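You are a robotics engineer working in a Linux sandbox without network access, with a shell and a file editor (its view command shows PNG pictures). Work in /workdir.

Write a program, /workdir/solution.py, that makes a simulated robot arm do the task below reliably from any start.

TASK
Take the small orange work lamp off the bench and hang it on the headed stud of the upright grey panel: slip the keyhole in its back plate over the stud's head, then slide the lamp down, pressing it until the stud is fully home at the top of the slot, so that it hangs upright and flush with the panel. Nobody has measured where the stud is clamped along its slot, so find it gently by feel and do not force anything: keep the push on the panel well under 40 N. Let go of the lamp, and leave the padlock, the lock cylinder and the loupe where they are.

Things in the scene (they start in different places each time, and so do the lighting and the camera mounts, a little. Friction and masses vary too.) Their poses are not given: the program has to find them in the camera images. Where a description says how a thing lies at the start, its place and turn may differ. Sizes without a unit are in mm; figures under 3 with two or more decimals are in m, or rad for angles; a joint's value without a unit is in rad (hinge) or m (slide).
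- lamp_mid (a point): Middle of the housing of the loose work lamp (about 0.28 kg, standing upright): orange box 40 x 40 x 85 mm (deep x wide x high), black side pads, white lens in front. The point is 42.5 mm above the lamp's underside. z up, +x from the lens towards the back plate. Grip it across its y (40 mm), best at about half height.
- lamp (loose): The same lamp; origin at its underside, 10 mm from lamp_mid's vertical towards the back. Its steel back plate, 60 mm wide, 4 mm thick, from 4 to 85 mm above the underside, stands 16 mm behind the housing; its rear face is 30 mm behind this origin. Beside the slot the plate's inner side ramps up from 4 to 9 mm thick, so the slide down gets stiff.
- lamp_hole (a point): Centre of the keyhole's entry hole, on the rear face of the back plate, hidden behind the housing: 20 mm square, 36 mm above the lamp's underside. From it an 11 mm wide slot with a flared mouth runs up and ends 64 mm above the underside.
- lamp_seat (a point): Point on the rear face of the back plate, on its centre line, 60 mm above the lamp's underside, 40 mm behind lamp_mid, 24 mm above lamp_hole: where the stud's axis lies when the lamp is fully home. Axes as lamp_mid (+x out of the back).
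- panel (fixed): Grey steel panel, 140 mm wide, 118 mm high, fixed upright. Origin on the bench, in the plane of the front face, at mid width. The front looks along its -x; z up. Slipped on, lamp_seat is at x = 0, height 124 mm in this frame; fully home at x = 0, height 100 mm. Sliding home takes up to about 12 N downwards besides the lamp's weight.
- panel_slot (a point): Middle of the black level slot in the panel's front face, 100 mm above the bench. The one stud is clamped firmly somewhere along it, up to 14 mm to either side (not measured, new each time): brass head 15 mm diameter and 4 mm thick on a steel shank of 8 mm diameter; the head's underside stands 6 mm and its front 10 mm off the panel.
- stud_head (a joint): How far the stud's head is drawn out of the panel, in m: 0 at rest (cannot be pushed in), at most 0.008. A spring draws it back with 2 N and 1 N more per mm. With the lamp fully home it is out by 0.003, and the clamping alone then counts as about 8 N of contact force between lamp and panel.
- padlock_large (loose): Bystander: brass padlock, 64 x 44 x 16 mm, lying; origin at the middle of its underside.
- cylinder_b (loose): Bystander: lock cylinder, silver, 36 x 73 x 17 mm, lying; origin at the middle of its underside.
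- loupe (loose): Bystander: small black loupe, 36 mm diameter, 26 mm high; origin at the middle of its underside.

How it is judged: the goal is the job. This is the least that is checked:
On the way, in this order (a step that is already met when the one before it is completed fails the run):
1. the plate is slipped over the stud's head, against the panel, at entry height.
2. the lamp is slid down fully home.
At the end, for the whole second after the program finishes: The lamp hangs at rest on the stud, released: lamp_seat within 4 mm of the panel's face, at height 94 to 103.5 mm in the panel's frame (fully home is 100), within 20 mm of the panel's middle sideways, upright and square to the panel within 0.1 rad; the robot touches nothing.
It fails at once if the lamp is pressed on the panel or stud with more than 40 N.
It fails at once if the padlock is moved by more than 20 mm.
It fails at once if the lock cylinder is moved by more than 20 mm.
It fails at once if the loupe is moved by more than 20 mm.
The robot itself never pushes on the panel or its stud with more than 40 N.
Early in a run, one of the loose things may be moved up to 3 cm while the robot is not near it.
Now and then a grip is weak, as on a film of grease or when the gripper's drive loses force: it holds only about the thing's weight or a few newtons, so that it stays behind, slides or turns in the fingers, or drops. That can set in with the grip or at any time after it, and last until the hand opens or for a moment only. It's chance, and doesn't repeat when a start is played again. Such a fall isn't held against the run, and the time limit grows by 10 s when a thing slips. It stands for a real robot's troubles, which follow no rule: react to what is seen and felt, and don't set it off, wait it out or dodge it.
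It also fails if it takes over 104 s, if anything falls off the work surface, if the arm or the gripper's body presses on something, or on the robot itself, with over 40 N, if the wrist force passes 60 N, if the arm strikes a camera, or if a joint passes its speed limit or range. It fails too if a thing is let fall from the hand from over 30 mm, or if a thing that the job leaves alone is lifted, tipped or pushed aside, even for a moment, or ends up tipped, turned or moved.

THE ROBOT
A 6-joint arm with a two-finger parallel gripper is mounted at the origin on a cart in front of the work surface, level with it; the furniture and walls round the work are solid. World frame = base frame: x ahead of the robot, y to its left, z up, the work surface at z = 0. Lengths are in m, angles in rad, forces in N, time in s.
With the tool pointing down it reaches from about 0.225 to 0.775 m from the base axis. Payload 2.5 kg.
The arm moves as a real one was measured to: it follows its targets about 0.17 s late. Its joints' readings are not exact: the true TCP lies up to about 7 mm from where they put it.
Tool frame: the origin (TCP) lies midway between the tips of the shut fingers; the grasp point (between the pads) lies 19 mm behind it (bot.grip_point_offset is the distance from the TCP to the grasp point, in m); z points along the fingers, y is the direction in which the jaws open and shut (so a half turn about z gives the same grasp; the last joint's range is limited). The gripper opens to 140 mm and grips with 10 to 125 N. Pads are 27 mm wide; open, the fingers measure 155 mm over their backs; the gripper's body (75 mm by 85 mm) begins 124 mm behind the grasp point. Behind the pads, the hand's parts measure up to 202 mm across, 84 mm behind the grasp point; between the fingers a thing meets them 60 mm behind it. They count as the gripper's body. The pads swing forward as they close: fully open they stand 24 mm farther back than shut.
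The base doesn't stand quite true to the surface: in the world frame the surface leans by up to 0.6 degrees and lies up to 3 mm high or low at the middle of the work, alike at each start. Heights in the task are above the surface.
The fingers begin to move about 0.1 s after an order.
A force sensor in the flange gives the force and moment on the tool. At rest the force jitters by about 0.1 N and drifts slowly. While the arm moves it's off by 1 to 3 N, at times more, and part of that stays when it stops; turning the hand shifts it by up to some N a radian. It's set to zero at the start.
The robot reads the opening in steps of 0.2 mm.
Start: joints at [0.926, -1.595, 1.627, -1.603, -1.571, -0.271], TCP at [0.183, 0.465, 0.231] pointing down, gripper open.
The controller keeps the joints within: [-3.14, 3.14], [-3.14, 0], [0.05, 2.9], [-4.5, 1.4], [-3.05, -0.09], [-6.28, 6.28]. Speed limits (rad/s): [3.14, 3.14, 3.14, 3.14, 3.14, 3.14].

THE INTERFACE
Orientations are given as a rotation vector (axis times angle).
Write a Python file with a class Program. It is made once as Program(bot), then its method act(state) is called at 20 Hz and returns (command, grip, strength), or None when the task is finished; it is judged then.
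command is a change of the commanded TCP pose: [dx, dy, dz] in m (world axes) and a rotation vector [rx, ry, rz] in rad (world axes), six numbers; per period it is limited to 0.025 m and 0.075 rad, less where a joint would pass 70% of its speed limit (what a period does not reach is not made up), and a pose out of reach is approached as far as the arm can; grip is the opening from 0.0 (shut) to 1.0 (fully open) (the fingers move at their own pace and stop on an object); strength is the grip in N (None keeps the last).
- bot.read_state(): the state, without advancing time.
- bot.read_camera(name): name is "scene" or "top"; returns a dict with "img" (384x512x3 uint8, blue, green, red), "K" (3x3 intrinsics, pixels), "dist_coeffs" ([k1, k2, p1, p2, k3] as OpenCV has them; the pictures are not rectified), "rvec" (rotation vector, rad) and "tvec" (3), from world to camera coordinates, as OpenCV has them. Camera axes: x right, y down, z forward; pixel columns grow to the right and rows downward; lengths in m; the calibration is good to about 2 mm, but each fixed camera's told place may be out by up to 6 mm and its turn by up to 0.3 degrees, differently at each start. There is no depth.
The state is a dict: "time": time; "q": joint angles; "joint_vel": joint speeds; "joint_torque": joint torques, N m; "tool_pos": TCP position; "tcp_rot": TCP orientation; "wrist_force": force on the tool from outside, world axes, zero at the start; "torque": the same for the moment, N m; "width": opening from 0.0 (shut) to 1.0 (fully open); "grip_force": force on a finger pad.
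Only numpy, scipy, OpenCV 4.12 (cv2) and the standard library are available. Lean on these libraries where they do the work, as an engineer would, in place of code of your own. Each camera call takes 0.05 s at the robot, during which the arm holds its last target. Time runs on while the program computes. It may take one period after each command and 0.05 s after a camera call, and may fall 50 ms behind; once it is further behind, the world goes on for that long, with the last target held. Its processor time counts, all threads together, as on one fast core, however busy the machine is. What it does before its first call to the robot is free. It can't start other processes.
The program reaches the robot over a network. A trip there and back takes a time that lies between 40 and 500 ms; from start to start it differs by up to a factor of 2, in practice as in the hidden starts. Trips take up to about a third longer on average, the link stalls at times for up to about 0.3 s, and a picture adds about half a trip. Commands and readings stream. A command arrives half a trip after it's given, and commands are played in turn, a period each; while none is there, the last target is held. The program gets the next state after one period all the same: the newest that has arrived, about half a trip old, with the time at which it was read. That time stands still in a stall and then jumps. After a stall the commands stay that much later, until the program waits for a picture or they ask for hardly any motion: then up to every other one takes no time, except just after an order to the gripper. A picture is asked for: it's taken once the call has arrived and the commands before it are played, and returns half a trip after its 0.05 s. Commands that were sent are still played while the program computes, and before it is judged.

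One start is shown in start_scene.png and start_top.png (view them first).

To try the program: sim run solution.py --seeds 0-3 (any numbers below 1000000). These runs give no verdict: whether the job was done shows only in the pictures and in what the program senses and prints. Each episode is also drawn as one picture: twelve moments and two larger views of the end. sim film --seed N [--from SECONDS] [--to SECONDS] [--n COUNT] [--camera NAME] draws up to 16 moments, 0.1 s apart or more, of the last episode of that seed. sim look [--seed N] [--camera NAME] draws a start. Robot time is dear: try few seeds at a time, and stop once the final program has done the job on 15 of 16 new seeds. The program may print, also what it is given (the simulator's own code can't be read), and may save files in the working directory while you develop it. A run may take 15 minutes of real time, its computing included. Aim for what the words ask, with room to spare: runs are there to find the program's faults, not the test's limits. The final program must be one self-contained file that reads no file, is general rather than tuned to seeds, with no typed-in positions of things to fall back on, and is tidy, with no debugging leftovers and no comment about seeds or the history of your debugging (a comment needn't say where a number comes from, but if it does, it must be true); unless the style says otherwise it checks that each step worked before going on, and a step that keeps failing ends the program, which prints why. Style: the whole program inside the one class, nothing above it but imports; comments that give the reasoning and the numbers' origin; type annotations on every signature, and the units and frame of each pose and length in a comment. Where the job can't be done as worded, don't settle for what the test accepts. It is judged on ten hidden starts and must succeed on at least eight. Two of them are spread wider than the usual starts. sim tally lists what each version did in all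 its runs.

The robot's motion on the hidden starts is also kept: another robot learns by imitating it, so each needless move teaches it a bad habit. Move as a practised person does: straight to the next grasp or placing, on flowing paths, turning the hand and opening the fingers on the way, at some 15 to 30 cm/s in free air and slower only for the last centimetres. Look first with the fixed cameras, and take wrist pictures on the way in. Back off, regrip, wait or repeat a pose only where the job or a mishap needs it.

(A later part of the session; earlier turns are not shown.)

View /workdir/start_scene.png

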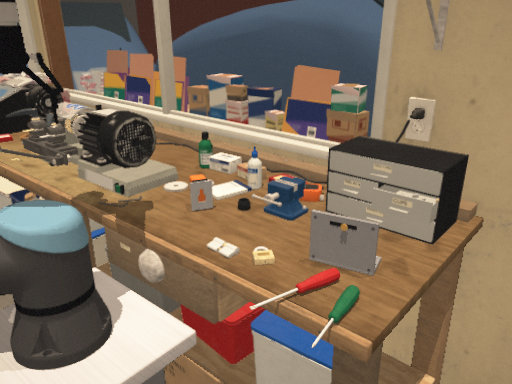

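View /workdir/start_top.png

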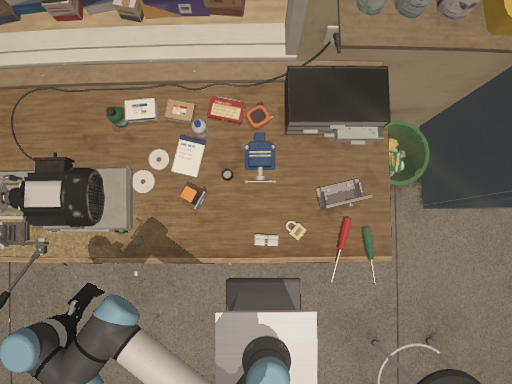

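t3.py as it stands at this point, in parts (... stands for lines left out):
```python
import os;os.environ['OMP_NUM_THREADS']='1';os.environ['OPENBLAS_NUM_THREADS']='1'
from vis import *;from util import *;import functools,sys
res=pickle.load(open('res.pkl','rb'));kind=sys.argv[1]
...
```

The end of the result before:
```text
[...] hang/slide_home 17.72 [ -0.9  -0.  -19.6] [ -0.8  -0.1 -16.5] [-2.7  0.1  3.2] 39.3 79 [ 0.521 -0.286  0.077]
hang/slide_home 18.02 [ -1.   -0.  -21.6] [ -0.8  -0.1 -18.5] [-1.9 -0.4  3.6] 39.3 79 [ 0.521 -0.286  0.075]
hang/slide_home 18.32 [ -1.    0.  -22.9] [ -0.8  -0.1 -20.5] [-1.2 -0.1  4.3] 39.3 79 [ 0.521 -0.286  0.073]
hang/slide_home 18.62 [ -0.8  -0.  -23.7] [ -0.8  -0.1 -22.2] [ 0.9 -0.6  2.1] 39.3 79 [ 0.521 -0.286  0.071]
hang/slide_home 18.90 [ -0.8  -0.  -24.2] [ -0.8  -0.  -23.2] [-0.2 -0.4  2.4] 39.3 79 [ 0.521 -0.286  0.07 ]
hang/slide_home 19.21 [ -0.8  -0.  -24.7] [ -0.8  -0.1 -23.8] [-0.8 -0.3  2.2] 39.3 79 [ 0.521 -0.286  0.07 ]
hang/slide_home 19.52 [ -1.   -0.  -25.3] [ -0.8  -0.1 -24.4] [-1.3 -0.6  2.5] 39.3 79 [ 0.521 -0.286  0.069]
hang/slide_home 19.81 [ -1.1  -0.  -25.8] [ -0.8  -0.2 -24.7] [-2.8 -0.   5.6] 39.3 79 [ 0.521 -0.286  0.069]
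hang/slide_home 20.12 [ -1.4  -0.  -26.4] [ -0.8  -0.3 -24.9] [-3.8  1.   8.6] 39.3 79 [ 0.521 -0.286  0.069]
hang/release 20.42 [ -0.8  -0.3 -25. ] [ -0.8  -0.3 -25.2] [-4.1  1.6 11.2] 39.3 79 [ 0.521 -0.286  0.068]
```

```bash
cd /workdir; cat > solution.py <<'E'
from collections.abc import Callable, Generator, Sequence
from typing import Any

import cv2
import numpy as np
from scipy.interpolate import BPoly
from scipy.spatial.transform import Rotation


class Program:
    """Hangs the work lamp on the panel's stud.

    Lamp and panel are located by fitting rendered box models to both cameras. The hand leans
    towards the lens, so both cameras also see the lamp when it is held in front of the stud; that
    picture cancels the errors of the arm and of the camera mounts. The rest is done by feel.

    Lengths are in m, angles in rad, forces in N and times in s, unless stated. A pose is a 4x4
    matrix in the world frame, unless stated. A "grip" is the TCP's pose in the lamp frame.
      lamp frame: origin on the underside below lamp_mid, x from the lens to the back plate, z up.
      panel frame: as in the task.
      stud frame: the panel frame moved to where the stud's axis meets the panel's face.
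    """

    Order = tuple[np.ndarray, float, float]  # what act() returns
    Steps = Generator[Order, None, Any]  # a part of the job: yields one order per period
    Camera = dict[str, Any]  # a picture with its calibration
    Model = dict[str, np.ndarray]  # flat, coloured faces in the thing's own frame
    Face = tuple[float, np.ndarray, np.ndarray, str]  # layer (x, mm), corners (mm), normal, material

    PERIOD = 0.05
    HOLE = np.array([0.040, 0.0, 0.036])  # lamp frame: lamp_hole, from the task
    HOME = -0.024  # stud frame: the hole's height when the lamp is fully home, from the task
    HEAD = -0.010  # stud frame: x of the head's front, from the task
    GRASP = np.array([0.0, 0.0, 0.046])  # lamp frame: grasp point, at about half height
    LEAN = np.radians(20)  # of the hand: enough to uncover the lamp for the top camera
    HOVER = 0.085  # back along the fingers from a grasp: the tips clear the lamp's top by 20 mm
    STAND_OFF = 0.036  # plate to panel for the picture: the stud, and aiming errors seen up to 17 mm
    JAW = 0.140  # full opening
    SLACK = 0.038  # opening beyond the gripped width: 19 mm a side for arm and camera errors
    STRENGTH = 80.0  # firm, as pressing down 40 mm from the grasp point twists the lamp in the pads
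    # m/N, measured at the panel: the TCP gives this much along x for a push along x or along z,
    # and about twice as much along z.
    GIVE = 0.0001
    # The ways the lamp can rest on the bench, in the lamp frame: the direction that points down,
    # a grasp point that keeps the fingertips off the bench, and the width gripped there. It stands,
    # or lies on its plate, its lens, or a side (propped 10 degrees by the wider plate).
    RESTS = (((0, 0, -1), GRASP, 0.040),
             ((1, 0, 0), (-0.008, 0, 0.055), 0.040),
             ((-1, 0, 0), (0.032, 0, 0.055), 0.060),
             ((-0.17, 0.985, 0), (0.009, -0.015, 0.055), 0.062),
             ((-0.17, -0.985, 0), (0.009, 0.015, 0.055), 0.062))
    # Denavit-Hartenberg (d, a, alpha) of a UR5e, with the tool's length in the last d. They
    # reproduce the reported TCP to about 1 mm, and serve only to pace and to vet moves.
    LINKS = ((0.1625, 0, np.pi / 2), (0, -0.425, 0), (0, -0.3922, 0),
             (0.1333, 0, np.pi / 2), (0.0997, 0, -np.pi / 2), (0.3434, 0, 0))
    JOINT_RANGE = np.array([[-3.14, -3.14, 0.05, -4.5, -3.05, -6.28], [3.14, 0, 2.9, 1.4, -0.09, 6.28]])
    # Typical blue, green, red in the pictures; the fine fit finds each face's actual colour.
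    COLOURS = {"orange": (40, 110, 225), "black": (45, 42, 45), "steel": (135, 135, 138),
               "lens": (150, 185, 195), "brass": (60, 150, 205), "screw": (70, 70, 70),
               "bench": (75, 110, 145)}

    def __init__(self, bot: Any) -> None:
        cv2.setNumThreads(1)
        self.bot = bot
        self.lamp_model = self._lamp_model()
        self.state: dict[str, Any] = {}
        self.target = np.eye(4)  # commanded TCP pose
        self.opening = self.JAW  # commanded opening
        self.stud = np.eye(4)  # pose of the stud frame
        self.panel_shifts = np.zeros((2, 2))  # px: make the top and scene cameras agree at the panel
        self.free_spot = np.zeros(3)  # world: where the lamp first stood, so where it can be put down
        self.zero_tcp = np.zeros(3)  # world: reported TCP position with the hole at the stud's origin
        self.zero_force = np.zeros(3)  # world: force reading while nothing is touched
        self.script = self._job()

    def act(self, state: dict[str, Any]) -> Order | None:
        self.state = state
        try:
            return next(self.script, None)
        except RuntimeError as reason:
            print(f"Stopped: {reason}.")
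            return None

    # ------------------------------------------------------------------ the job

    def _job(self) -> Steps:
        start = self.target = self._tcp()
        first = self._look("top", "scene")
        self._find_panel(first)
        # A second look is for the lamp being moved between the two cameras' pictures.
        found = self._find_lamp(first) or self._find_lamp(self._look("top", "scene"))
        if found:
            self.free_spot = found[0][:3, 3] * (1, 1, 0)
        for _ in range(6):
            if not found:
                raise RuntimeError("the lamp is not to be seen on the bench")
            lamp, rest, scene_shift = found
            if rest:
                yield from self._stand_up(lamp, rest)
            else:
                grip = yield from self._fetch(lamp, scene_shift)
                if grip is not None and (yield from self._hang(grip)):
                    print("The lamp hangs fully home.")
                    return
            # After a mishap, look again from the start pose, which hides nothing from either camera.
            self.opening = 0.040 + self.SLACK
            above = self._raised(self.target, max(0.0, start[2, 3] - self.target[2, 3]))
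            yield from self._move([above, above, self._reachable(np.eye(4), start, [])])
            found = self._find_lamp(self._look("top", "scene"), first)
        raise RuntimeError("the lamp was lost again and again")

    def _fetch(self, lamp: np.ndarray, scene_shift: np.ndarray) -> Steps:
        """Brings the standing lamp to the front of the stud. Returns the grip, or None if it is lost."""
        before_stud = self.stud @ self._pose((-self.STAND_OFF, 0, 0) - self.HOLE)
        for _ in range(3):
            grip = self._reachable(lamp, self._grip(0, self.LEAN), [before_stud])
            self.opening = 0.040 + self.SLACK
            hover = self._backed(lamp @ grip, self.HOVER)
            yield from self._move([self._backed(hover, 0.07), hover])
            lamp = self._recheck_lamp(lamp, scene_shift)
            if lamp is None:
                print("The lamp is no longer where it stood.")
                return None
            hover = self._backed(lamp @ grip, self.HOVER)
            yield from self._move([hover, hover, lamp @ grip], speed=0.15)
            if (yield from self._close(0.040)):
                yield from self._carry(grip, before_stud)
                if self._holding():
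                    return grip
                print("The lamp slipped out of the fingers.")
                if np.linalg.norm(self.state["tool_pos"][:2] - lamp[:2, 3]) > 0.08:
                    return None  # it fell on the way, rather than staying behind
            else:
                yield from self._release(0.040)
                yield from self._move([hover], speed=0.15)
        raise RuntimeError("the lamp cannot be gripped")

    def _carry(self, grip: np.ndarray, goal: np.ndarray) -> Steps:
        """Lifts the lamp and swings it, upright, to the lamp pose goal; stops if it slips out."""
        lift = self._raised(self.target, 0.10)
        # Curve in from only as far in front as it takes to clear the panel's end: the plate's
        # corners sweep 50 mm about the lamp's axis, and 20 mm more is for aiming errors.
        for front in np.arange(0.02, 0.25, 0.02):
            via = [lift, lift, self._pose(self.stud[:3, :3] @ (-front, 0, 0.015)) @ goal @ grip, goal @ grip]
            if self._from_panel((self._path(self.target, via) @ np.linalg.inv(grip))[:, :3, 3]).min() > 0.070:
                break
        yield from self._move(via, go_on=self._holding)

    def _hang(self, grip: np.ndarray) -> Steps:
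        """From the front of the stud until the lamp hangs released. False if it must be fetched again."""
        planned = grip
        pressed_home = False
        for _ in range(8):
            if not pressed_home:
                yield from self._settle()
                lamp = self._see_lamp_at_panel(self.target @ np.linalg.inv(grip))
                if not self._holding() and (lamp is None or not self._hooked(lamp)):
                    print("The lamp fell from the fingers.")
                    return False
                if lamp is None:
                    raise RuntimeError("the lamp cannot be made out in the hand")
                self.target = self._tcp()
                grip = np.linalg.inv(lamp) @ self.target
                self.zero_tcp = self.target[:3, 3] - self.stud[:3, :3] @ self._hole(lamp)
                if not self._hooked(lamp):
                    if self._hole(lamp)[0] > self.HEAD - 0.003:
                        yield from self._withdraw()
                    elif self._angle(grip, planned) > 0.17 or grip[2, 3] - planned[2, 3] > 0.015:
                        print("The lamp has shifted in the fingers; putting it down for a new grip.")
                        yield from self._put_back(grip)
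                        return False
                    else:
                        pressed_home = (yield from self._slip_on(grip)) and (yield from self._slide_home())
                    continue
            # Either the end of the slot was felt, or the lamp is seen to be safe on the stud.
            expected = self.target @ np.linalg.inv(grip) if pressed_home else lamp
            yield from self._release(0.040)
            yield from self._move([self._backed(self.target, self.HOVER)], speed=0.15)
            lamp = self._see_lamp_at_panel(expected)
            if lamp is None or not self._hooked(lamp):
                print("The lamp did not stay on the stud.")
                return False
            if self._is_home(lamp):
                return True
            print("The lamp is not fully home; gripping it again.")
            # Keep the sideways offset seen between arm and cameras, so that the pads close evenly.
            grip = self._pose((0, grip[1, 3], 0)) @ planned
            yield from self._move([self._backed(lamp @ grip, 0.06), lamp @ grip], speed=0.12)
            yield from self._settle()
            self.zero_tcp = self.target[:3, 3] - self.stud[:3, :3] @ self._hole(lamp)
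            self.zero_force = self.state["wrist_force"]
            pressed_home = (yield from self._close(0.040)) and (yield from self._slide_home())
        raise RuntimeError("the lamp would not go home on the stud")

    def _slip_on(self, grip: np.ndarray) -> Steps:
        """Lines the hole up with the stud and feels its way in. True once the plate is on the panel.

        Force is felt about 0.5 s after the order that causes it, and grows by about 10 N per mm.
        So the speed is low wherever a touch can come, and the aim never runs far ahead of the reading.
        """
        aim = np.array([self.HEAD - 0.003, 0.0, 0.0])  # stud frame: where the hole is sent
        self.zero_force = self.state["wrist_force"]
        yield from self._move([self.stud @ self._pose(aim - self.HOLE) @ grip], speed=0.06, ease=0.35)
        self.zero_tcp = self.target[:3, 3] - self.stud[:3, :3] @ aim
        head = None  # stud frame: x at which the plate met the stud's head
        wound = 0.0  # angle covered on the search spiral; three turns reach 9 mm
        for _ in range(500):
            hole, force = self._feel()
            if not self._holding() or np.linalg.norm(force) > 28 or hole[0] > 0.004 or wound > 6 * np.pi:
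                break
            touching = force[0] < -2.0 and hole[0] > self.HEAD - 0.003
            if touching and hole[0] > 0.45 * self.HEAD:
                yield self._send_hole(np.r_[hole[0] + 2 * self.GIVE, aim[1:]])
                return True
            if touching and head is None:
                head = hole[0]
            if head is not None and hole[0] < head + 0.002:
                # Lean on the head with about 4 N and circle outwards at 5 mm/s until it drops in.
                # The turns are 3 mm apart, within the 5 mm play of the head in the hole.
                aim[0] = hole[0] + self.GIVE * (4.0 - force[2])
                if force[0] < -1.5 and np.linalg.norm(force[1:]) < 6:
                    radius = 0.003 * wound / (2 * np.pi)
                    wound += 0.005 * self.PERIOD / max(radius, 0.001)
                    aim[1:] += np.clip(radius * np.array([np.cos(wound), np.sin(wound)]) - aim[1:], -0.0004, 0.0004)
                else:
                    aim[1:] = hole[1:] + self._give_way(force[1:]) * 8
            else:
                speed = np.interp(aim[0], (-0.008, -0.006, -0.003, -0.001), (0.004, 0.007, 0.007, 0.002))
                aim[0] += np.clip(hole[0] + 0.0035 - aim[0], 0, speed * self.PERIOD)
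                aim[1:] += self._give_way(force[1:])
            yield self._send_hole(aim)
        print("The keyhole did not go over the stud.")
        yield self._send_hole(hole)
        return False

    def _slide_home(self) -> Steps:
        """Slides the lamp down the panel. True if the end of the slot is felt where it should be."""
        aim = self.stud[:3, :3].T @ (self.target[:3, 3] - self.zero_tcp)  # stud frame
        face = aim[0]  # stud frame: the x that keeps the plate lightly on the panel
        drag = 0.0  # the sliding friction, which the end of the slot has to stand out from
        for tick in range(300):
            hole, force = self._feel()
            near_home = hole[2] < self.HOME + 0.002
            if not near_home:
                drag = max(0.0, drag + 0.2 * (force[2] - drag))
            press = np.clip(drag + 6.0, 9.0, 20.0)
            home = near_home and force[2] > press
            jammed = force[2] > np.interp(hole[2], (-0.014, -0.006), (20, 10)) or np.linalg.norm(force) > 28
            if home or jammed or hole[2] < self.HOME - 0.004 or not self._holding():
                break
            if tick > 8:  # earlier readings still show the first touch
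                face += np.clip(force[0] + 1.5, -5, 5) * 0.8 * self.GIVE * self.PERIOD
            # Pressing down bends the arm towards the panel, so draw back for the push that is coming.
            sag = 2 * self.GIVE * drag
            push = np.clip(drag + max(0.0, self.HOME - sag - aim[2]) / (3 * self.GIVE), force[2], press + 3)
            speed = np.interp(aim[2] + sag - self.HOME, (0.001, 0.004), (0.0018, 0.007))
            aim[0] = face - 0.9 * self.GIVE * push
            aim[1] += self._give_way(force[1])
            aim[2] -= np.clip(aim[2] + sag + 0.004 - hole[2], 0, speed * self.PERIOD)
            yield self._send_hole(aim)
        if not home:
            print("The end of the slot was not felt.")
        yield self._send_hole(hole)  # takes the load off
        return home

    def _withdraw(self) -> Steps:
        """Takes the unhooked lamp back to the stand-off, lifting the hole level with a head that is in it."""
        x, y, z = self._feel()[0]
        z = max(z, 0.0) if x > 0.7 * self.HEAD else z
        level, away = (self._tcp_for_hole(np.array([depth, y, z])) for depth in (x, -self.STAND_OFF))
        yield from self._move([level], speed=0.01, ease=0.2)
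        yield from self._move([away], speed=0.02, go_on=lambda: self._feel()[1][0] < 6)

    def _feel(self) -> tuple[np.ndarray, np.ndarray]:
        """The hole's position and the force on the lamp, both in the stud frame."""
        axes = self.stud[:3, :3]
        return (self.state["tool_pos"] - self.zero_tcp) @ axes, (self.state["wrist_force"] - self.zero_force) @ axes

    def _give_way(self, force: np.ndarray) -> np.ndarray:
        """This period's step along a side force above 1.5 N; small enough to be stable with the delay."""
        return (force - np.clip(force, -1.5, 1.5)) * 1.5 * self.GIVE * self.PERIOD

    def _tcp_for_hole(self, place: np.ndarray) -> np.ndarray:
        """The TCP pose that puts the held lamp's hole at a place in the stud frame."""
        return self._pose(self.zero_tcp + self.stud[:3, :3] @ place - self.target[:3, 3]) @ self.target

    def _send_hole(self, place: np.ndarray) -> Order:
        return self._send(self._tcp_for_hole(place))

    def _hole(self, lamp: np.ndarray) -> np.ndarray:
        """Where a lamp pose puts the hole, in the stud frame."""
        return (np.linalg.inv(self.stud) @ lamp @ self._pose(self.HOLE))[:3, 3]

    def _hooked(self, lamp: np.ndarray) -> bool:
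        """Whether the plate is behind the stud's head, with the shank out of the 20 mm hole and in the slot."""
        x, y, z = self._hole(lamp)
        return bool(x > -0.007 and abs(y) < 0.008 and self.HOME - 0.004 < z < -0.008)

    def _is_home(self, lamp: np.ndarray) -> bool:
        """Stricter than the task's 4 mm, 3.5 mm and 0.1 rad by more than the fit's error."""
        x, _, z = self._hole(lamp)
        return bool(x > -0.0025 and z < self.HOME + 0.0018 and self._angle(self.stud, lamp) < 0.07)

    def _from_panel(self, points: np.ndarray) -> np.ndarray:
        """Level distance from world points to the panel, whose ends are at most 84 mm from the stud."""
        x, y, _ = ((points - self.stud[:3, 3]) @ self.stud[:3, :3]).T
        return np.hypot(x - np.clip(x, 0, 0.010), y - np.clip(y, -0.084, 0.084))

    # ------------------------------------------------------------------ after a slip

    def _stand_up(self, lamp: np.ndarray, rest: int) -> Steps:
        """Stands the fallen lamp on the free spot.

        Gripped at 45 degrees from its top end, it is upright after a quarter turn of the hand. With
        no room for that, it is gripped from above and laid on the free spot, ready for the next try.
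        """
        print("The lamp has fallen over; picking it up.")
        width = self.RESTS[rest][2]
        for lean, new_rest in ((np.pi / 4, 0), (np.pi / 2, rest)):
            grip = self._grip(rest, lean)
            goal = self._on_free_spot(new_rest, grip)
            # The hand's axis up to the panel's height and a little beyond, with 60 mm for its bulk.
            hand = np.array([self._backed(lamp @ grip, back)[:3, 3] for back in (0.05, 0.10, 0.15)])
            if new_rest or self._from_panel(hand).min() > 0.06 and self._can_reach([lamp, goal], grip):
                break
        grip = self._reachable(lamp, grip, [goal])
        self.opening = width + self.SLACK
        hover = self._backed(lamp @ grip, self.HOVER)
        yield from self._move([self._raised(hover, 0.15), hover])
        yield from self._lower(lamp @ grip, 0.012)
        if (yield from self._close(width)):
            yield from self._set_down(goal @ grip, width)
        else:
            yield from self._release(width)
            yield from self._move([hover], speed=0.15)

    def _put_back(self, grip: np.ndarray) -> Steps:
        """Puts the shifted lamp on the free spot: standing if the hand then leans under 50 degrees."""
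        fingers = grip[:3, 2]  # lamp frame
        rest = 0 if fingers[2] < -np.cos(np.radians(50)) else 1 if fingers[0] > 0 else 2
        # Turned no more than it takes to bring that side down.
        down = self.target[:3, :3] @ grip[:3, :3].T @ self.RESTS[rest][0]
        goal = self._pose(turn=Rotation.align_vectors([(0, 0, -1)], [down])[0].as_rotvec()) @ self.target @ np.linalg.inv(grip)
        goal = self._pose(self.free_spot) @ self._grounded(goal)
        yield from self._set_down(goal @ grip, 0.040, self.stud[:3, :3] @ (-0.06, 0, 0.03))

    def _set_down(self, tcp: np.ndarray, width: float, clear: Sequence[float] = (0, 0, 0.15)) -> Steps:
        """Leaves along the world vector clear, lowers the lamp onto the bench at a TCP pose, and lets go."""
        away = self._pose(clear) @ self.target
        yield from self._move([away, away, self._raised(tcp, 0.15), self._raised(tcp, 0.03)], go_on=self._holding)
        if self._holding():
            yield from self._lower(self._raised(tcp, -0.010), 0.020)
            yield from self._release(width)
            yield from self._move([self._backed(self.target, self.HOVER)], speed=0.15)

    def _lower(self, tcp: np.ndarray, slow: float) -> Steps:
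        """Goes straight to a TCP pose, the last stretch (m) at 10 mm/s, and stops early on a touch."""
        way = self.target[:3, 3] - tcp[:3, 3]
        yield from self._move([self._pose(way * slow / np.linalg.norm(way)) @ tcp], speed=0.1)
        yield from self._settle()
        free = self.state["wrist_force"][2]
        yield from self._move([tcp], speed=0.01, ease=0.1, go_on=lambda: self.state["wrist_force"][2] - free < 4)
        if self.state["wrist_force"][2] - free >= 4:
            yield self._send(self._tcp())  # takes the load off

    def _on_free_spot(self, rest: int, grip: np.ndarray) -> np.ndarray:
        """A lamp pose on the free spot, turned so that the arm works over the middle of the bench."""
        lamp = self._resting(rest)
        lean = lamp[:3, 2] if rest else -(lamp @ grip)[:3, 2]  # towards the top end, or up the hand
        wanted = np.arctan2(self.free_spot[1], self.free_spot[0]) - np.pi / 2
        return self._pose(self.free_spot, (0, 0, wanted - np.arctan2(lean[1], lean[0]))) @ lamp

    def _resting(self, rest: int) -> np.ndarray:
        """The pose of the lamp resting in one of its ways on the world's origin."""
        return self._grounded(self._pose(turn=Rotation.align_vectors([(0, 0, -1)], [self.RESTS[rest][0]])[0].as_rotvec()))

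    def _grounded(self, lamp: np.ndarray) -> np.ndarray:
        """A lamp pose moved so that the housing's middle is over the world's origin and it touches z = 0."""
        x, y, _ = lamp[:3, :3] @ self.GRASP
        lowest = (self.lamp_model["corners"] @ lamp[2, :3]).min()
        return self._pose((-x, -y, -lowest) - lamp[:3, 3]) @ lamp

    # ------------------------------------------------------------------ hand and arm

    def _grip(self, rest: int, lean: float) -> np.ndarray:
        """The grip for a way of resting, with the fingers at the angle lean to the lamp's long axis."""
        down, grasp, _ = self.RESTS[rest]
        heading = np.arctan2(down[1], down[0])  # the standing lamp gives 0: from the lens side
        return (self._pose(grasp, (0, 0, heading)) @ self._pose(turn=(0, np.pi - lean, 0))
                @ self._pose((0, 0, self.bot.grip_point_offset)))

    def _reachable(self, thing: np.ndarray, grip: np.ndarray, onward: Sequence[np.ndarray]) -> np.ndarray:
        """The grip or its half-turned equal: the nearer one that can take the thing to the onward poses."""
        for choice in sorted(self._equal_grips(grip), key=lambda g: self._angle(self.target, thing @ g)):
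            if self._within_range([pose @ choice for pose in (thing, *onward)]):
                return choice
        raise RuntimeError("the arm cannot reach the pose it needs")

    def _can_reach(self, things: Sequence[np.ndarray], grip: np.ndarray) -> bool:
        return any(self._within_range([pose @ choice for pose in things]) for choice in self._equal_grips(grip))

    def _equal_grips(self, grip: np.ndarray) -> list[np.ndarray]:
        return [grip, grip @ self._pose(turn=(0, 0, np.pi))]

    def _within_range(self, tcps: Sequence[np.ndarray]) -> bool:
        """Whether the joints stay 0.1 rad inside their ranges at each of a run of TCP poses."""
        start, q = self.target, self.state["q"]
        for tcp in tcps:
            start, q = tcp, self._joints_along(self._path(start, [tcp]), q)[-1]
            if not np.all((q > self.JOINT_RANGE[0] + 0.1) & (q < self.JOINT_RANGE[1] - 0.1)):
                return False
        return True

    def _close(self, width: float) -> Steps:
        """Shuts the fingers. True if they stop at the expected width with a firm hold."""
        self.opening = 0.0
        before = self.state
        for _ in range(40):
            yield self._send(self.target)
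            gap = self.state["width"] * self.JAW
            if self.state["time"] > before["time"]:  # a stalled link repeats the last state
                if gap < width + self.SLACK - 0.012 and abs(gap - before["width"] * self.JAW) < 0.0005:
                    break
                before = self.state
        good = abs(gap - width) < 0.006 and self.state["grip_force"] > 0.4 * self.STRENGTH
        if not good:
            print(f"Poor grip: {gap * 1000:.0f} mm, {self.state['grip_force']:.0f} N.")
        return good

    def _holding(self) -> bool:
        """Whether the shut fingers still have the lamp between them."""
        return self.state["width"] * self.JAW > 0.030

    def _release(self, width: float) -> Steps:
        for _ in range(2):  # the arm lags the fingers by about this much
            yield self._send(self.target)
        self.opening = width + self.SLACK
        for _ in range(40):
            yield self._send(self.target)
            if self.state["width"] * self.JAW > width + 0.005:
                return
        raise RuntimeError("the fingers do not open")

    def _settle(self) -> Steps:
        """Holds the target until the lagging arm has caught up with it."""
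        until = self.state["time"] + 0.2
        for _ in range(40):
            yield self._send(self.target)
            if self.state["time"] > until and abs(self.state["joint_vel"]).max() < 0.03:
                return

    def _move(self, via: Sequence[np.ndarray], speed: float = 0.28, ease: float = 0.55,
              go_on: Callable[[], bool] = lambda: True) -> Steps:
        """Follows the curve that the TCP poses via shape, easing in and out, while go_on() holds."""
        path = self._path(self.target, via)
        turns = Rotation.from_matrix(path[:, :3, :3])
        # The controller drops whatever passes 1.5 rad/s at the tool or 2.2 rad/s at a joint.
        times = np.max([np.linalg.norm(np.diff(path[:, :3, 3], axis=0), axis=1) / speed,
                        (turns[1:] * turns[:-1].inv()).magnitude() / 1.3,
                        abs(np.diff(self._joints_along(path, self.state["q"]), axis=0)).max(axis=1) / 1.8], axis=0)
        times = np.r_[0, np.cumsum(times + 1e-6)]
        # Time is eased, not the curve's parameter, so no speed ever exceeds its limit.
        window = np.hanning(round(ease / self.PERIOD) + 2)[1:-1]
        clock = np.arange(2 - len(window), times[-1] / self.PERIOD + len(window)) * self.PERIOD
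        clock = np.convolve(clock.clip(0, times[-1]), window / window.sum(), "valid")
        for pose in self._path(self.target, via, np.interp(clock, times, np.linspace(0, 1, len(path)))):
            if not go_on():
                return
            yield self._send(pose)

    def _path(self, start: np.ndarray, via: Sequence[np.ndarray], progress: np.ndarray | None = None) -> np.ndarray:
        """Poses on the Bezier curve with these control poses, at parameters 0 to 1 (by default 60 even ones)."""
        knots = np.array([start, *via])
        turns = Rotation.from_matrix(knots[:, :3, :3] @ start[:3, :3].T).as_rotvec()
        curve = BPoly(np.c_[knots[:, :3, 3], turns][:, None], (0, 1))
        points = curve(np.linspace(0, 1, 60) if progress is None else progress)
        path = np.tile(np.eye(4), (len(points), 1, 1))
        path[:, :3, 3] = points[:, :3]
        path[:, :3, :3] = Rotation.from_rotvec(points[:, 3:]).as_matrix() @ start[:3, :3]
        return path

    def _joints_along(self, path: np.ndarray, q: np.ndarray) -> np.ndarray:
        """Joint angles along TCP poses, by one Newton step each from angles q near the first."""
        joints = []
        for pose in (path[0], path[0], *path):
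            frames = [np.diag([-1.0, -1, 1, 1])]  # the links' base frame faces backwards
            for c, s, (d, a, alpha) in zip(np.cos(q), np.sin(q), self.LINKS):
                ca, sa = np.cos(alpha), np.sin(alpha)
                frames.append(frames[-1] @ [[c, -s * ca, s * sa, a * c], [s, c * ca, -c * sa, a * s],
                                            [0, sa, ca, d], [0, 0, 0, 1]])
            tcp = frames[6] @ self._pose(turn=(0, 0, -np.pi / 2))
            axes, origins = np.array(frames)[:6, :3, 2:].transpose(2, 0, 1)
            jacobian = np.hstack([np.cross(axes, tcp[:3, 3] - origins), axes]).T
            q = q + np.linalg.solve(jacobian, self._difference(tcp, pose))
            joints.append(q)
        return np.array(joints[2:])

    def _send(self, pose: np.ndarray) -> Order:
        command = self._difference(self.target, pose)
        self.target = pose
        return command, self.opening / self.JAW, self.STRENGTH

    def _tcp(self) -> np.ndarray:
        """The reported TCP pose."""
        return self._pose(self.state["tool_pos"], self.state["tcp_rot"])

    @staticmethod
    def _pose(place: Sequence[float] = (0, 0, 0), turn: Sequence[float] = (0, 0, 0)) -> np.ndarray:
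        """A pose from a position and a rotation vector."""
        pose = np.eye(4)
        pose[:3, :3] = cv2.Rodrigues(np.array(turn, float))[0]
        pose[:3, 3] = place
        return pose

    @staticmethod
    def _difference(a: np.ndarray, b: np.ndarray) -> np.ndarray:
        """Shift and rotation vector from pose a to pose b, in the axes they are given in."""
        turn = Rotation.from_matrix(b[:3, :3] @ a[:3, :3].T).as_rotvec()
        return np.concatenate([b[:3, 3] - a[:3, 3], turn])

    def _angle(self, a: np.ndarray, b: np.ndarray) -> float:
        return float(np.linalg.norm(self._difference(a, b)[3:]))

    def _raised(self, pose: np.ndarray, height: float) -> np.ndarray:
        return self._pose((0, 0, height)) @ pose

    def _backed(self, tcp: np.ndarray, distance: float) -> np.ndarray:
        """A TCP pose drawn back along the fingers."""
        return tcp @ self._pose((0, 0, -distance))

    # ------------------------------------------------------------------ finding things

    def _find_panel(self, cameras: Sequence[Camera]) -> None:
        """Sets the stud frame from the top and scene pictures."""
        # The stud's head shows in the scene picture as a warm spot some 7 px wide, ringed by grey.
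        scene = cameras[1]
        warmth = self._features(scene["img"])[..., 0]
        ring = cv2.circle(np.zeros((17, 17), np.float32), (8, 8), 7, 1, 2)
        brass = cv2.blur(warmth, (5, 5)) - 2 * cv2.filter2D(abs(warmth), -1, ring / ring.sum())
        head = np.array([self.HEAD, 0, 0.100])  # panel frame, for a stud in the middle of its slot
        guesses = [self._pose(spot, (0, 0, yaw)) @ self._pose(-head)
                   for spot in self._spots(scene, brass, head[2]) for yaw in np.radians(np.arange(-48, 49, 8))]
        scores, best, shifts = self._best_match(self._panel_model(0.0), guesses, cameras, (9, 9))
        if scores.mean() < 0.5:
            raise RuntimeError("the panel is not to be seen")
        panel = guesses[best]
        spot = self._on_level(scene, self._project(scene, panel, head[None])[0] - shifts[1], head[2])
        side = (spot - panel[:3, 3]) @ panel[:3, 1]
        # The task's camera errors come to about 2 px, and the bench is within 3 mm of z = 0.
        panel, side, self.panel_shifts = self._fit(
            panel, cameras, shifts, (0.02, 0.02, 0.003, 0, 0, 0.3), 2.0, side)
        self.stud = panel @ self._pose((0, side, head[2]))

    def _find_lamp(self, cameras: Sequence[Camera],
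                   earlier: Sequence[Camera] = ()) -> tuple[np.ndarray, int, np.ndarray] | None:
        """The lamp's pose on the bench, its way of resting, and the scene camera's shift there (px).

        Given earlier pictures, it is also sought lying down, and wherever the bench has changed.
        """
        top = cameras[0]
        spots = self._spots(top, cv2.blur(top["img"][..., 2] - top["img"][..., 0], (11, 11)), 0.06 if earlier else 0.085)
        if earlier:
            spots += self._spots(top, cv2.blur(abs(top["img"] - earlier[0]["img"]).sum(axis=2), (21, 21)), 0.04)
        rests = [self._resting(rest) for rest in range(len(self.RESTS) if earlier else 1)]
        guesses = [self._pose((x, y, 0), (0, 0, yaw)) @ lamp
                   for x, y, _ in spots for yaw in np.radians(np.arange(0, 360, 15)) for lamp in rests]
        scores, best, shifts = self._best_match(self.lamp_model, guesses, cameras, (10, 14) if earlier else (3, 7))
        if scores.min() < 0.4 or scores.mean() < 0.52:
            return None
        lamp, _, shifts = self._fit(guesses[best], cameras, shifts, (0.05, 0.05, 0.003, 0, 0, 0.3), 2.0)
        return lamp, best % len(rests), shifts[1]

    def _recheck_lamp(self, lamp: np.ndarray, shift: np.ndarray) -> np.ndarray | None:
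        """The standing lamp's pose now: it may have been moved 3 cm (13 px). The arm hides it from above."""
        cameras = self._look("scene")
        cameras[0]["centre"] += shift
        guesses = [lamp @ self._pose(turn=(0, 0, yaw)) for yaw in np.radians(np.arange(-45, 46, 15))]
        scores, best, shifts = self._best_match(self.lamp_model, guesses, cameras, (20,))
        if scores.min() < 0.55:
            return None
        return self._fit(guesses[best], cameras, shifts, (0.05, 0.05, 0, 0, 0, 0.3), 0.01)[0]

    def _see_lamp_at_panel(self, expected: np.ndarray) -> np.ndarray | None:
        """The lamp's pose, seen with the same camera errors as the stud."""
        cameras = self._look("scene", "top")[::-1]
        for camera, shift in zip(cameras, self.panel_shifts):
            camera["centre"] += shift
        # Between flat pads the lamp can slide and pitch, but hardly roll or yaw.
        guesses = [expected @ self._pose(self.GRASP, (0, pitch, 0)) @ self._pose(-self.GRASP)
                   for pitch in np.radians(np.arange(-60, 91, 10))]
        scores, best, shifts = self._best_match(self.lamp_model, guesses, cameras, (12, 20))
        if scores.mean() < 0.35:
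            return None
        spread = (0.05, 0.05, 0.05, 0.01, 0.2, 0.01) if self.opening == 0 else (0.05, 0.05, 0.05, 0.2, 0.2, 0.2)
        return self._fit(guesses[best], cameras, shifts, spread, 0.01)[0]

    def _look(self, *names: str) -> list[Camera]:
        cameras = []
        for name in names:
            camera = self.bot.read_camera(name)
            view = self._pose(camera["tvec"], camera["rvec"])  # world to camera
            cameras.append({"img": camera["img"].astype(np.float32), "K": camera["K"], "dist": camera["dist_coeffs"],
                            "view": view, "eye": np.linalg.inv(view)[:3, 3], "centre": camera["K"][:2, 2].copy()})
        self.state = self.bot.read_state()
        return cameras

    def _spots(self, camera: Camera, response: np.ndarray, height: float) -> list[np.ndarray]:
        """World points at a height for the three strongest peaks of a response image within the arm's reach."""
        spots = []
        for _ in range(12):
            lowest, _, _, pixel = cv2.minMaxLoc(response)
            cv2.circle(response, pixel, 14, lowest, -1)
            spot = self._on_level(camera, pixel, height)
            if spot[0] > 0.225 and np.hypot(*spot[:2]) < 0.775:
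                spots.append(spot)
        return spots[:3]

    @staticmethod
    def _on_level(camera: Camera, pixel: Sequence[float], height: float) -> np.ndarray:
        """The world point where a pixel's ray reaches a height."""
        x, y = cv2.undistortPoints(np.array([[pixel]], float), camera["K"], camera["dist"]).ravel()
        ray = (x, y, 1) @ camera["view"][:3, :3]
        return camera["eye"] + ray * (height - camera["eye"][2]) / ray[2]

    @staticmethod
    def _project(camera: Camera, pose: np.ndarray, points: np.ndarray) -> np.ndarray:
        """Pixels of points given in the frame of a pose."""
        view = camera["view"] @ pose
        pixels = cv2.projectPoints(points, cv2.Rodrigues(view[:3, :3])[0], view[:3, 3], camera["K"], camera["dist"])[0]
        return pixels[:, 0] - camera["K"][:2, 2] + camera["centre"]

    @staticmethod
    def _features(image: np.ndarray) -> np.ndarray:
        """Warmth and log brightness: a change of lighting does little more than offset them."""
        blue, green, red = cv2.split(image)
        total = blue + green + red + 40
        return cv2.merge([3 * (red - blue) / total, 0.35 * np.log(total)])

    def _best_match(self, model: Model, guesses: Sequence[np.ndarray], cameras: Sequence[Camera],
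                    reach: Sequence[int]) -> tuple[np.ndarray, int, np.ndarray]:
        """Correlates a drawing of each guessed pose with each picture, up to reach px from its place.

        Returns the best guess's score per camera, its index, and its shift per camera (px).
        """
        best = (np.full(len(cameras), -1.0), 0, np.zeros((len(cameras), 2)))
        features = [self._features(camera["img"]) for camera in cameras]
        for index, pose in enumerate(guesses):
            scores, shifts = np.ones(len(cameras)), np.zeros((len(cameras), 2))
            for k, (camera, seen, radius) in enumerate(zip(cameras, features, reach)):
                window = self._window(model, pose, camera, 2)
                x0, y0, x1, y1 = window + (-radius, -radius, radius, radius)
                if min(x0, y0) < 0 or x1 > seen.shape[1] or y1 > seen.shape[0] or scores.mean() < best[0].mean():
                    scores[k] = -1  # out of the picture, or already beaten
                    break
                drawn = self._paint(self._draw(model, pose, camera, window, 2), model["colours"],
                                    np.float32(self.COLOURS["bench"]), 2)
                match = cv2.matchTemplate(seen[y0:y1, x0:x1], self._features(drawn), cv2.TM_CCOEFF_NORMED)
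                _, scores[k], _, place = cv2.minMaxLoc(match)
                shifts[k] = np.subtract(place, radius)
            if scores.min() > -1 and scores.mean() > best[0].mean():
                best = (scores, index, shifts)
        return best

    def _fit(self, pose: np.ndarray, cameras: Sequence[Camera], shifts: np.ndarray, spread: Sequence[float],
             shift_spread: float, side: float | None = None) -> tuple[np.ndarray, float, np.ndarray]:
        """Refines the lamp's pose, or the panel's if the stud's y in the panel frame is given as side.

        Gauss-Newton on the difference between pictures and drawings. The unknowns are a move and a
        turn (world axes), the stud's y, and each camera's shift (px), which stands for its mount
        error. The spreads are their expected sizes; 0 holds one fixed. Returns pose, side and shifts.
        """
        spread = np.r_[spread, 0 if side is None else 0.01, np.full(shifts.size, shift_spread)]
        steps = np.r_[[0.001] * 3, [0.025] * 3, 0.001, np.full(shifts.size, 0.4)]  # each about 0.4 px
        x = np.r_[np.zeros(7), shifts.ravel()]
        free = np.flatnonzero(spread)

        def placed(v: np.ndarray, k: int) -> tuple[Program.Model, np.ndarray, Program.Camera]:
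            moved = self._pose(pose[:3, 3] + v[:3], v[3:6]) @ self._pose(-pose[:3, 3]) @ pose
            camera = {**cameras[k], "centre": cameras[k]["centre"] + v[7 + 2 * k:9 + 2 * k]}
            return self.lamp_model if side is None else self._panel_model(side + v[6]), moved, camera

        for count in range(11):
            blur = 1.2 if count < 3 else 0.6  # px: wide at first, to pull in from farther
            normal, gradient = np.diag(spread[free] ** -2.0), -x[free] / spread[free] ** 2
            for k in range(len(cameras)):
                window = self._window(*placed(x, k), 5)
                colours, behind, residual, weight = self._compare(*placed(x, k), window, blur)
                jacobian = np.zeros((len(free), residual.size))
                for row, i in enumerate(free):
                    if i < 7 or (i - 7) // 2 == k:
                        step = np.eye(len(x))[i] * steps[i]
                        plus, minus = (self._paint(self._draw(*placed(v, k), window, 4), colours, behind, 4)
                                       for v in (x + step, x - step))
                        jacobian[row] = cv2.GaussianBlur(plus - minus, (0, 0), blur).ravel() / (2 * steps[i])
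                # 80 grey levels, far above the noise: neighbouring pixels share the model's faults.
                weighted = jacobian * np.repeat(weight, 3) / 80.0 ** 2
                normal += weighted @ jacobian.T
                gradient += weighted @ residual.ravel()
            # The refitted colours absorb part of each error, so later steps are lengthened.
            x[free] += (1.5 if count else 1.0) * np.linalg.solve(normal, gradient)
        return placed(x, 0)[1], (side or 0.0) + x[6], x[7:].reshape(-1, 2)

    def _compare(self, model: Model, pose: np.ndarray, camera: Camera, window: np.ndarray,
                 blur: float) -> tuple[np.ndarray, np.ndarray, np.ndarray, np.ndarray]:
        """Explains a window of the picture as the posed model in front of a background.

        Returns the faces' colours, the background, and each pixel's residual and weight. The
        weights discount what the model lacks, such as fingers and shadows.
        """
        image = camera["img"][window[1]:window[3], window[0]:window[2]]
        height, width = image.shape[:2]
        kinds = len(model["colours"]) + 1
        pixel = np.arange(height * 4)[:, None] // 4 * width + np.arange(width * 4) // 4
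        cover = np.bincount((pixel * kinds + self._draw(model, pose, camera, window, 4)).ravel(),
                            minlength=height * width * kinds).reshape(height, width, kinds).astype(np.float32) / 16
        # The background under the outline is smeared in from a little outside it.
        margin = cv2.getStructuringElement(cv2.MORPH_CROSS, (5, 5) if blur > 1 else (3, 3))
        clear = cv2.erode(np.float32(cover[..., 0] == 1), margin)[..., None]
        smeared = cv2.GaussianBlur(np.dstack([image * clear, clear]), (0, 0), 1.3)
        behind = np.where(clear > 0, image, smeared[..., :3] / (smeared[..., 3:] + 1e-9))
        shown = np.flatnonzero(cover[..., 1:].any(axis=(0, 1)))
        shares, wanted = (cv2.GaussianBlur(layers, (0, 0), blur).reshape(height * width, -1)
                          for layers in (cover[..., shown + 1], image - behind * cover[..., :1]))
        colours, weight = model["colours"].copy(), np.ones(height * width)
        for _ in range(3):  # reweighted least squares, held lightly to the typical colours
            weighted = shares.T * weight
            colours[shown] = np.linalg.solve(weighted @ shares + 0.1 * np.eye(len(shown)),
                                             weighted @ wanted + 0.1 * model["colours"][shown]).clip(0, 255)
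            residual = wanted - shares @ colours[shown]
            weight = 1 / (1 + (residual ** 2).mean(axis=1) / (24 * blur) ** 2)
        return colours, behind, residual, weight

    def _window(self, model: Model, pose: np.ndarray, camera: Camera, margin: int) -> np.ndarray:
        """Left, top, right and bottom (px) round the posed model."""
        pixels = self._project(camera, pose, model["corners"])
        window = np.r_[pixels.min(axis=0) - margin, pixels.max(axis=0) + margin + 2].astype(int)
        return window.clip(0, camera["img"].shape[1::-1] * 2)

    def _draw(self, model: Model, pose: np.ndarray, camera: Camera, window: np.ndarray, zoom: int) -> np.ndarray:
        """Which face (1 upwards; 0 for none) shows at each pixel of an enlarged window."""
        pixels = (self._project(camera, pose, model["corners"]) - window[:2] + 0.5) * zoom - 0.5
        pixels = np.round(pixels * 16).astype(np.int32)
        eye = (camera["eye"] - pose[:3, 3]) @ pose[:3, :3]  # in the model's frame
        first = model["first"]
        facing = ((eye - model["corners"][first[:-1]]) * model["normals"]).sum(axis=1) > 0
        faces = np.zeros((window[2:] - window[:2])[::-1] * zoom, np.uint8)
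        # Both things are stacks of layers along x, so drawing the far layers first hides correctly.
        order = np.argsort(-abs(eye[0] - model["layers"]), kind="stable")
        for i in order[facing[order]].tolist():
            cv2.fillConvexPoly(faces, pixels[first[i]:first[i + 1]], i + 1, shift=4)
        return faces

    @staticmethod
    def _paint(faces: np.ndarray, colours: np.ndarray, behind: np.ndarray, zoom: int) -> np.ndarray:
        """Colours an enlarged drawing, shrinks it to the picture's scale and lays it over a background."""
        table = np.zeros((len(colours) + 1, 4), np.uint8)
        table[1:, :3], table[1:, 3] = colours, 255
        image = cv2.resize(table.take(faces, axis=0), None, fx=1 / zoom, fy=1 / zoom, interpolation=cv2.INTER_AREA)
        image = image.astype(np.float32)
        return image[..., :3] + (1 - image[..., 3:] / 255) * behind

    # ------------------------------------------------------------------ models
    # In mm, in the lamp and panel frames. The main sizes are the task's, trimmed by up to 1.5 mm
    # to how the edges show in pictures; the details were measured in pictures.

    def _lamp_model(self) -> Model:
        box, disc = self._box, self._disc
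        faces = box(0, (-19, 19), (-19, 19), (1.5, 84.5), "orange")  # housing
        faces += box(0, (-12.5, 12.5), (-20.3, 20.3), (21, 71), "black")[2:4]  # side pads
        faces += box(-21, (-21.8, -20), (-15.7, 15.7), (26, 77), "black")  # lens frame
        faces += disc(-21, 0, 14, 5.3, "black")  # switch
        faces += box(-21.5, (-21.8, -20), (-13.4, 13.4), (28.3, 75.3), "lens")[:1]
        for y in (-6, 6):
            for z in (35, 46, 57, 68):
                faces += disc(-21.8, y, z, 3.4, "brass")  # LEDs
        for z in ((0, 18), (74, 84)):
            faces += box(28, (20, 36), (-20, 20), z, "black")  # spacers
        faces += box(38, (36.3, 39.8), (-29.6, 29.6), (4, 85), "steel")  # back plate
        for y, z in (((-10, 10), (28, 48)), ((-5, 5), (48, 64))):
            faces += box(38, (36, 40), y, z, "orange")[1:2]  # the housing, seen through the keyhole
        return self._model(faces)

    def _panel_model(self, side: float) -> Model:
        """The panel with its stud at y = side (m)."""
        box, disc = self._box, self._disc
        faces = box(4, (0, 9), (-69.7, 69.7), (0, 117.8), "steel")
        faces += box(4, (0, 1), (-28, 28), (96, 104), "black")[:1]  # slot
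        faces += box(30, (9, 69), (-69.7, 69.7), (0, 8.5), "steel")  # foot
        for sign in (-1, 1):
            faces += box(30, (9, 55), (55 * sign - 3, 55 * sign + 3), (8.5, 66), "steel")  # rib
            faces += disc(-0.5, 60.5 * sign, 11.5, 3.5, "screw") + disc(-0.5, 60.5 * sign, 106.5, 3.5, "screw")
        y = side * 1000
        faces += box(-3, (-6, 0), (y - 3.5, y + 3.5), (96.5, 103.5), "steel")  # shank
        for wide, high in ((7, 3), (3, 7), (5.3, 5.3)):  # the head's round rim
            faces += box(-8, (-10, -6), (y - wide, y + wide), (100 - high, 100 + high), "brass")
        return self._model(faces + disc(-10, y, 100, 7, "brass"))

    @staticmethod
    def _box(layer: float, x: Sequence[float], y: Sequence[float], z: Sequence[float], material: str) -> list[Face]:
        """The -x, +x, -y, +y, -z and +z faces of a box."""
        corners = np.array([(a, b, c) for a in x for b in y for c in z])
        quads = corners[[[0, 1, 3, 2], [4, 5, 7, 6], [0, 1, 5, 4], [2, 3, 7, 6], [0, 2, 6, 4], [1, 3, 7, 5]]]
        normals = np.array([(-1, 0, 0), (1, 0, 0), (0, -1, 0), (0, 1, 0), (0, 0, -1), (0, 0, 1)])
        return [(layer, quad, normal, material) for quad, normal in zip(quads, normals)]

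    @staticmethod
    def _disc(x: float, y: float, z: float, radius: float, material: str) -> list[Face]:
        """A round face that looks along -x."""
        angles = np.arange(12) * np.pi / 6
        corners = np.array([np.full(12, x), y + radius * np.cos(angles), z + radius * np.sin(angles)]).T
        return [(x, corners, np.array([-1, 0, 0]), material)]

    def _model(self, faces: Sequence[Face]) -> Model:
        """Packs faces into arrays, in m; "first" indexes each face's first corner."""
        layers, corners, normals, materials = zip(*faces)
        return {"layers": np.array(layers) / 1000, "corners": np.vstack(corners) / 1000,
                "first": np.cumsum([0, *map(len, corners)]), "normals": np.array(normals),
                "colours": np.array([self.COLOURS[material] for material in materials], float)}
E
cat >> dev_tail.py <<'E'
    def _best_match(s,*a):
        r=Base._best_match(s,*a);s.sc=r[0].round(2);return r
    def _see_lamp_at_panel(s,e):
        l=Base._see_lamp_at_panel(s,e)
        print('see %.1f'%s.state['time'],s.sc,*(() if l is None else((s._hole(l)*1000).round(1),Rotation.from_matrix(s.stud[:3,:3].T@l[:3,:3]).as_rotvec(True).round(1))));return l
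    def _find_lamp(s,*a):
        r=Base._find_lamp(s,*a);print('find %.1f'%s.state['time'],s.sc,r and (r[0][:3,3].round(3),r[1],r[2].round(1)));return r
    def _recheck_lamp(s,l,sh):
        r=Base._recheck_lamp(s,l,sh);print('recheck',s.sc,None if r is None else (s._difference(l,r)[[0,1,5]]*1000).round());return r
    def _find_panel(s,c):
        Base._find_panel(s,c);print('panel',s.sc,s.stud[:3,3].round(3),s.panel_shifts.round(1).ravel())
E
cat > t6.py <<'E'
import os;os.environ['OMP_NUM_THREADS']='1';os.environ['OPENBLAS_NUM_THREADS']='1'
import sys,time;exec(open('solution.py').read()+open('dev_tail.py').read())
from util import load;from vis import tile
class B:
    grip_point_offset=.0188
    def __init__(s,d):s.d=d
    def read_camera(s,n):return s.d[n]
    def read_state(s):return s.d['st']
A=[]
for k in range(16):
    d=load(k);p=Program(B(d));t=time.time();p.act(d['st']);print(k,round(time.time()-t,2))
    c=p._look('top')[0];c['centre']+=p.panel_shifts[0]
    im=cv2.resize(d['top']['img'],None,fx=6,fy=6,interpolation=cv2.INTER_NEAREST);P=p.stud
    for q in([[0,-.07,.018],[0,.07,.018],[.009,.07,.018],[.009,-.07,.018]],[[-.01,-.0075,0],[-.01,.0075,0],[-.006,.0075,0],[-.006,-.0075,0]])[1:]:
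        uv=(p._project(c,P,np.array(q))+.5)*6-.5;cv2.polylines(im,[np.int32(uv*16)],True,(0,255,0),1,shift=4)
    u,v=uv.mean(0).astype(int);A.append(im[v-130:v+60,u-170:u+170])
cv2.imwrite('a.png',tile(A,4))
E
python3 t6.py
```

View /workdir/a.png

```text
panel [0.91 0.59] [ 0.571 -0.195  0.1  ] [-0.4 -0.3  0.3 -1. ]
find 0.0 [0.72 0.67] (array([0.479, 0.346, 0.001]), 0, array([ 0.4, -1.6]))
0 0.52
panel [0.88 0.71] [ 0.512 -0.264  0.098] [-1.4  3.   0.9 -0.2]
find 0.0 [0.78 0.82] (array([0.474, 0.213, 0.001]), 0, array([ 1.3, -0.8]))
1 0.51
panel [0.87 0.53] [ 0.549 -0.14   0.1  ] [ 2.1 -1.3  0.3  0.5]
find 0.0 [0.75 0.79] (array([ 0.49 ,  0.207, -0.   ]), 0, array([-1.5, -0.8]))
2 0.49
panel [0.83 0.62] [ 0.55  -0.279  0.099] [ 3.3  1.5 -0.9  0.5]
find 0.0 [0.78 0.79] (array([0.462, 0.281, 0.001]), 0, array([-0.9, -0. ]))
3 0.51
panel [0.85 0.63] [ 0.532 -0.27   0.1  ] [ 0.5  2.3  0.2 -0. ]
find 0.0 [0.79 0.79] (array([0.386, 0.247, 0.001]), 0, array([-0.1, -0.8]))
4 0.5
panel [0.89 0.42] [ 0.422 -0.131  0.099] [ 1.1  3.1 -0.9  0.9]
find 0.0 [0.69 0.8 ] (array([ 0.397,  0.268, -0.001]), 0, array([-0.1, -0.7]))
5 0.49
panel [0.82 0.62] [ 0.482 -0.23   0.1  ] [ 2.8  2.  -0.3 -1. ]
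find 0.0 [0.77 0.81] (array([0.496, 0.132, 0.001]), 0, array([-2. , -2.4]))
6 0.5
panel [0.89 0.5 ] [ 0.525 -0.167  0.099] [ 0.8 -0.7  0.5  0.3]
find 0.0 [0.78 0.75] (array([ 0.484,  0.22 , -0.001]), 0, array([-1. , -0.7]))
7 0.5
panel [0.92 0.6 ] [ 0.479 -0.146  0.101] [ 2.3  2.2  1.1 -0.1]
find 0.0 [0.57 0.69] (array([0.422, 0.164, 0.   ]), 0, array([ 0.5, -0.9]))
8 0.53
panel [0.88 0.57] [ 0.534 -0.154  0.1  ] [ 1.  -0.3 -0.9 -0.8]
find 0.0 [0.73 0.79] (array([0.387, 0.227, 0.001]), 0, array([-1.9, -1.3]))
9 0.49
panel [0.89 0.62] [ 0.505 -0.199  0.101] [ 0.   2.4 -0.6 -1.3]
find 0.0 [0.86 0.83] (array([0.387, 0.178, 0.002]), 0, array([ 0.7, -2.1]))
10 0.5
panel [0.88 0.51] [ 0.48  -0.171  0.1  ] [1.4 0.8 1.3 0.6]
find 0.0 [0.86 0.83] (array([ 0.441,  0.219, -0.001]), 0, array([ 0.5, -0.1]))
11 0.5
panel [0.86 0.59] [ 0.573 -0.229  0.099] [-0.1  1.6  1.   0.5]
find 0.0 [0.78 0.79] (array([ 0.383,  0.296, -0.   ]), 0, array([1.6, 0.5]))
12 0.48
panel [0.91 0.51] [ 0.442 -0.242  0.099] [ 0.6 -0.8  0.5 -1.1]
find 0.0 [0.83 0.79] (array([0.399, 0.262, 0.001]), 0, array([-0.7, -0.5]))
13 0.5
panel [0.8  0.57] [ 0.466 -0.292  0.098] [ 0.1  1.8 -1.5 -0.3]
find 0.0 [0.83 0.79] (array([0.386, 0.32 , 0.001]), 0, array([ 0.2, -1.5]))
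14 0.51
panel [0.85 0.62] [ 0.568 -0.273  0.1  ] [-1.3  0.6  1.3  0.4]
find 0.0 [0.72 0.78] (array([ 0.5  ,  0.202, -0.   ]), 0, array([ 1.2, -0.7]))
15 0.48
```

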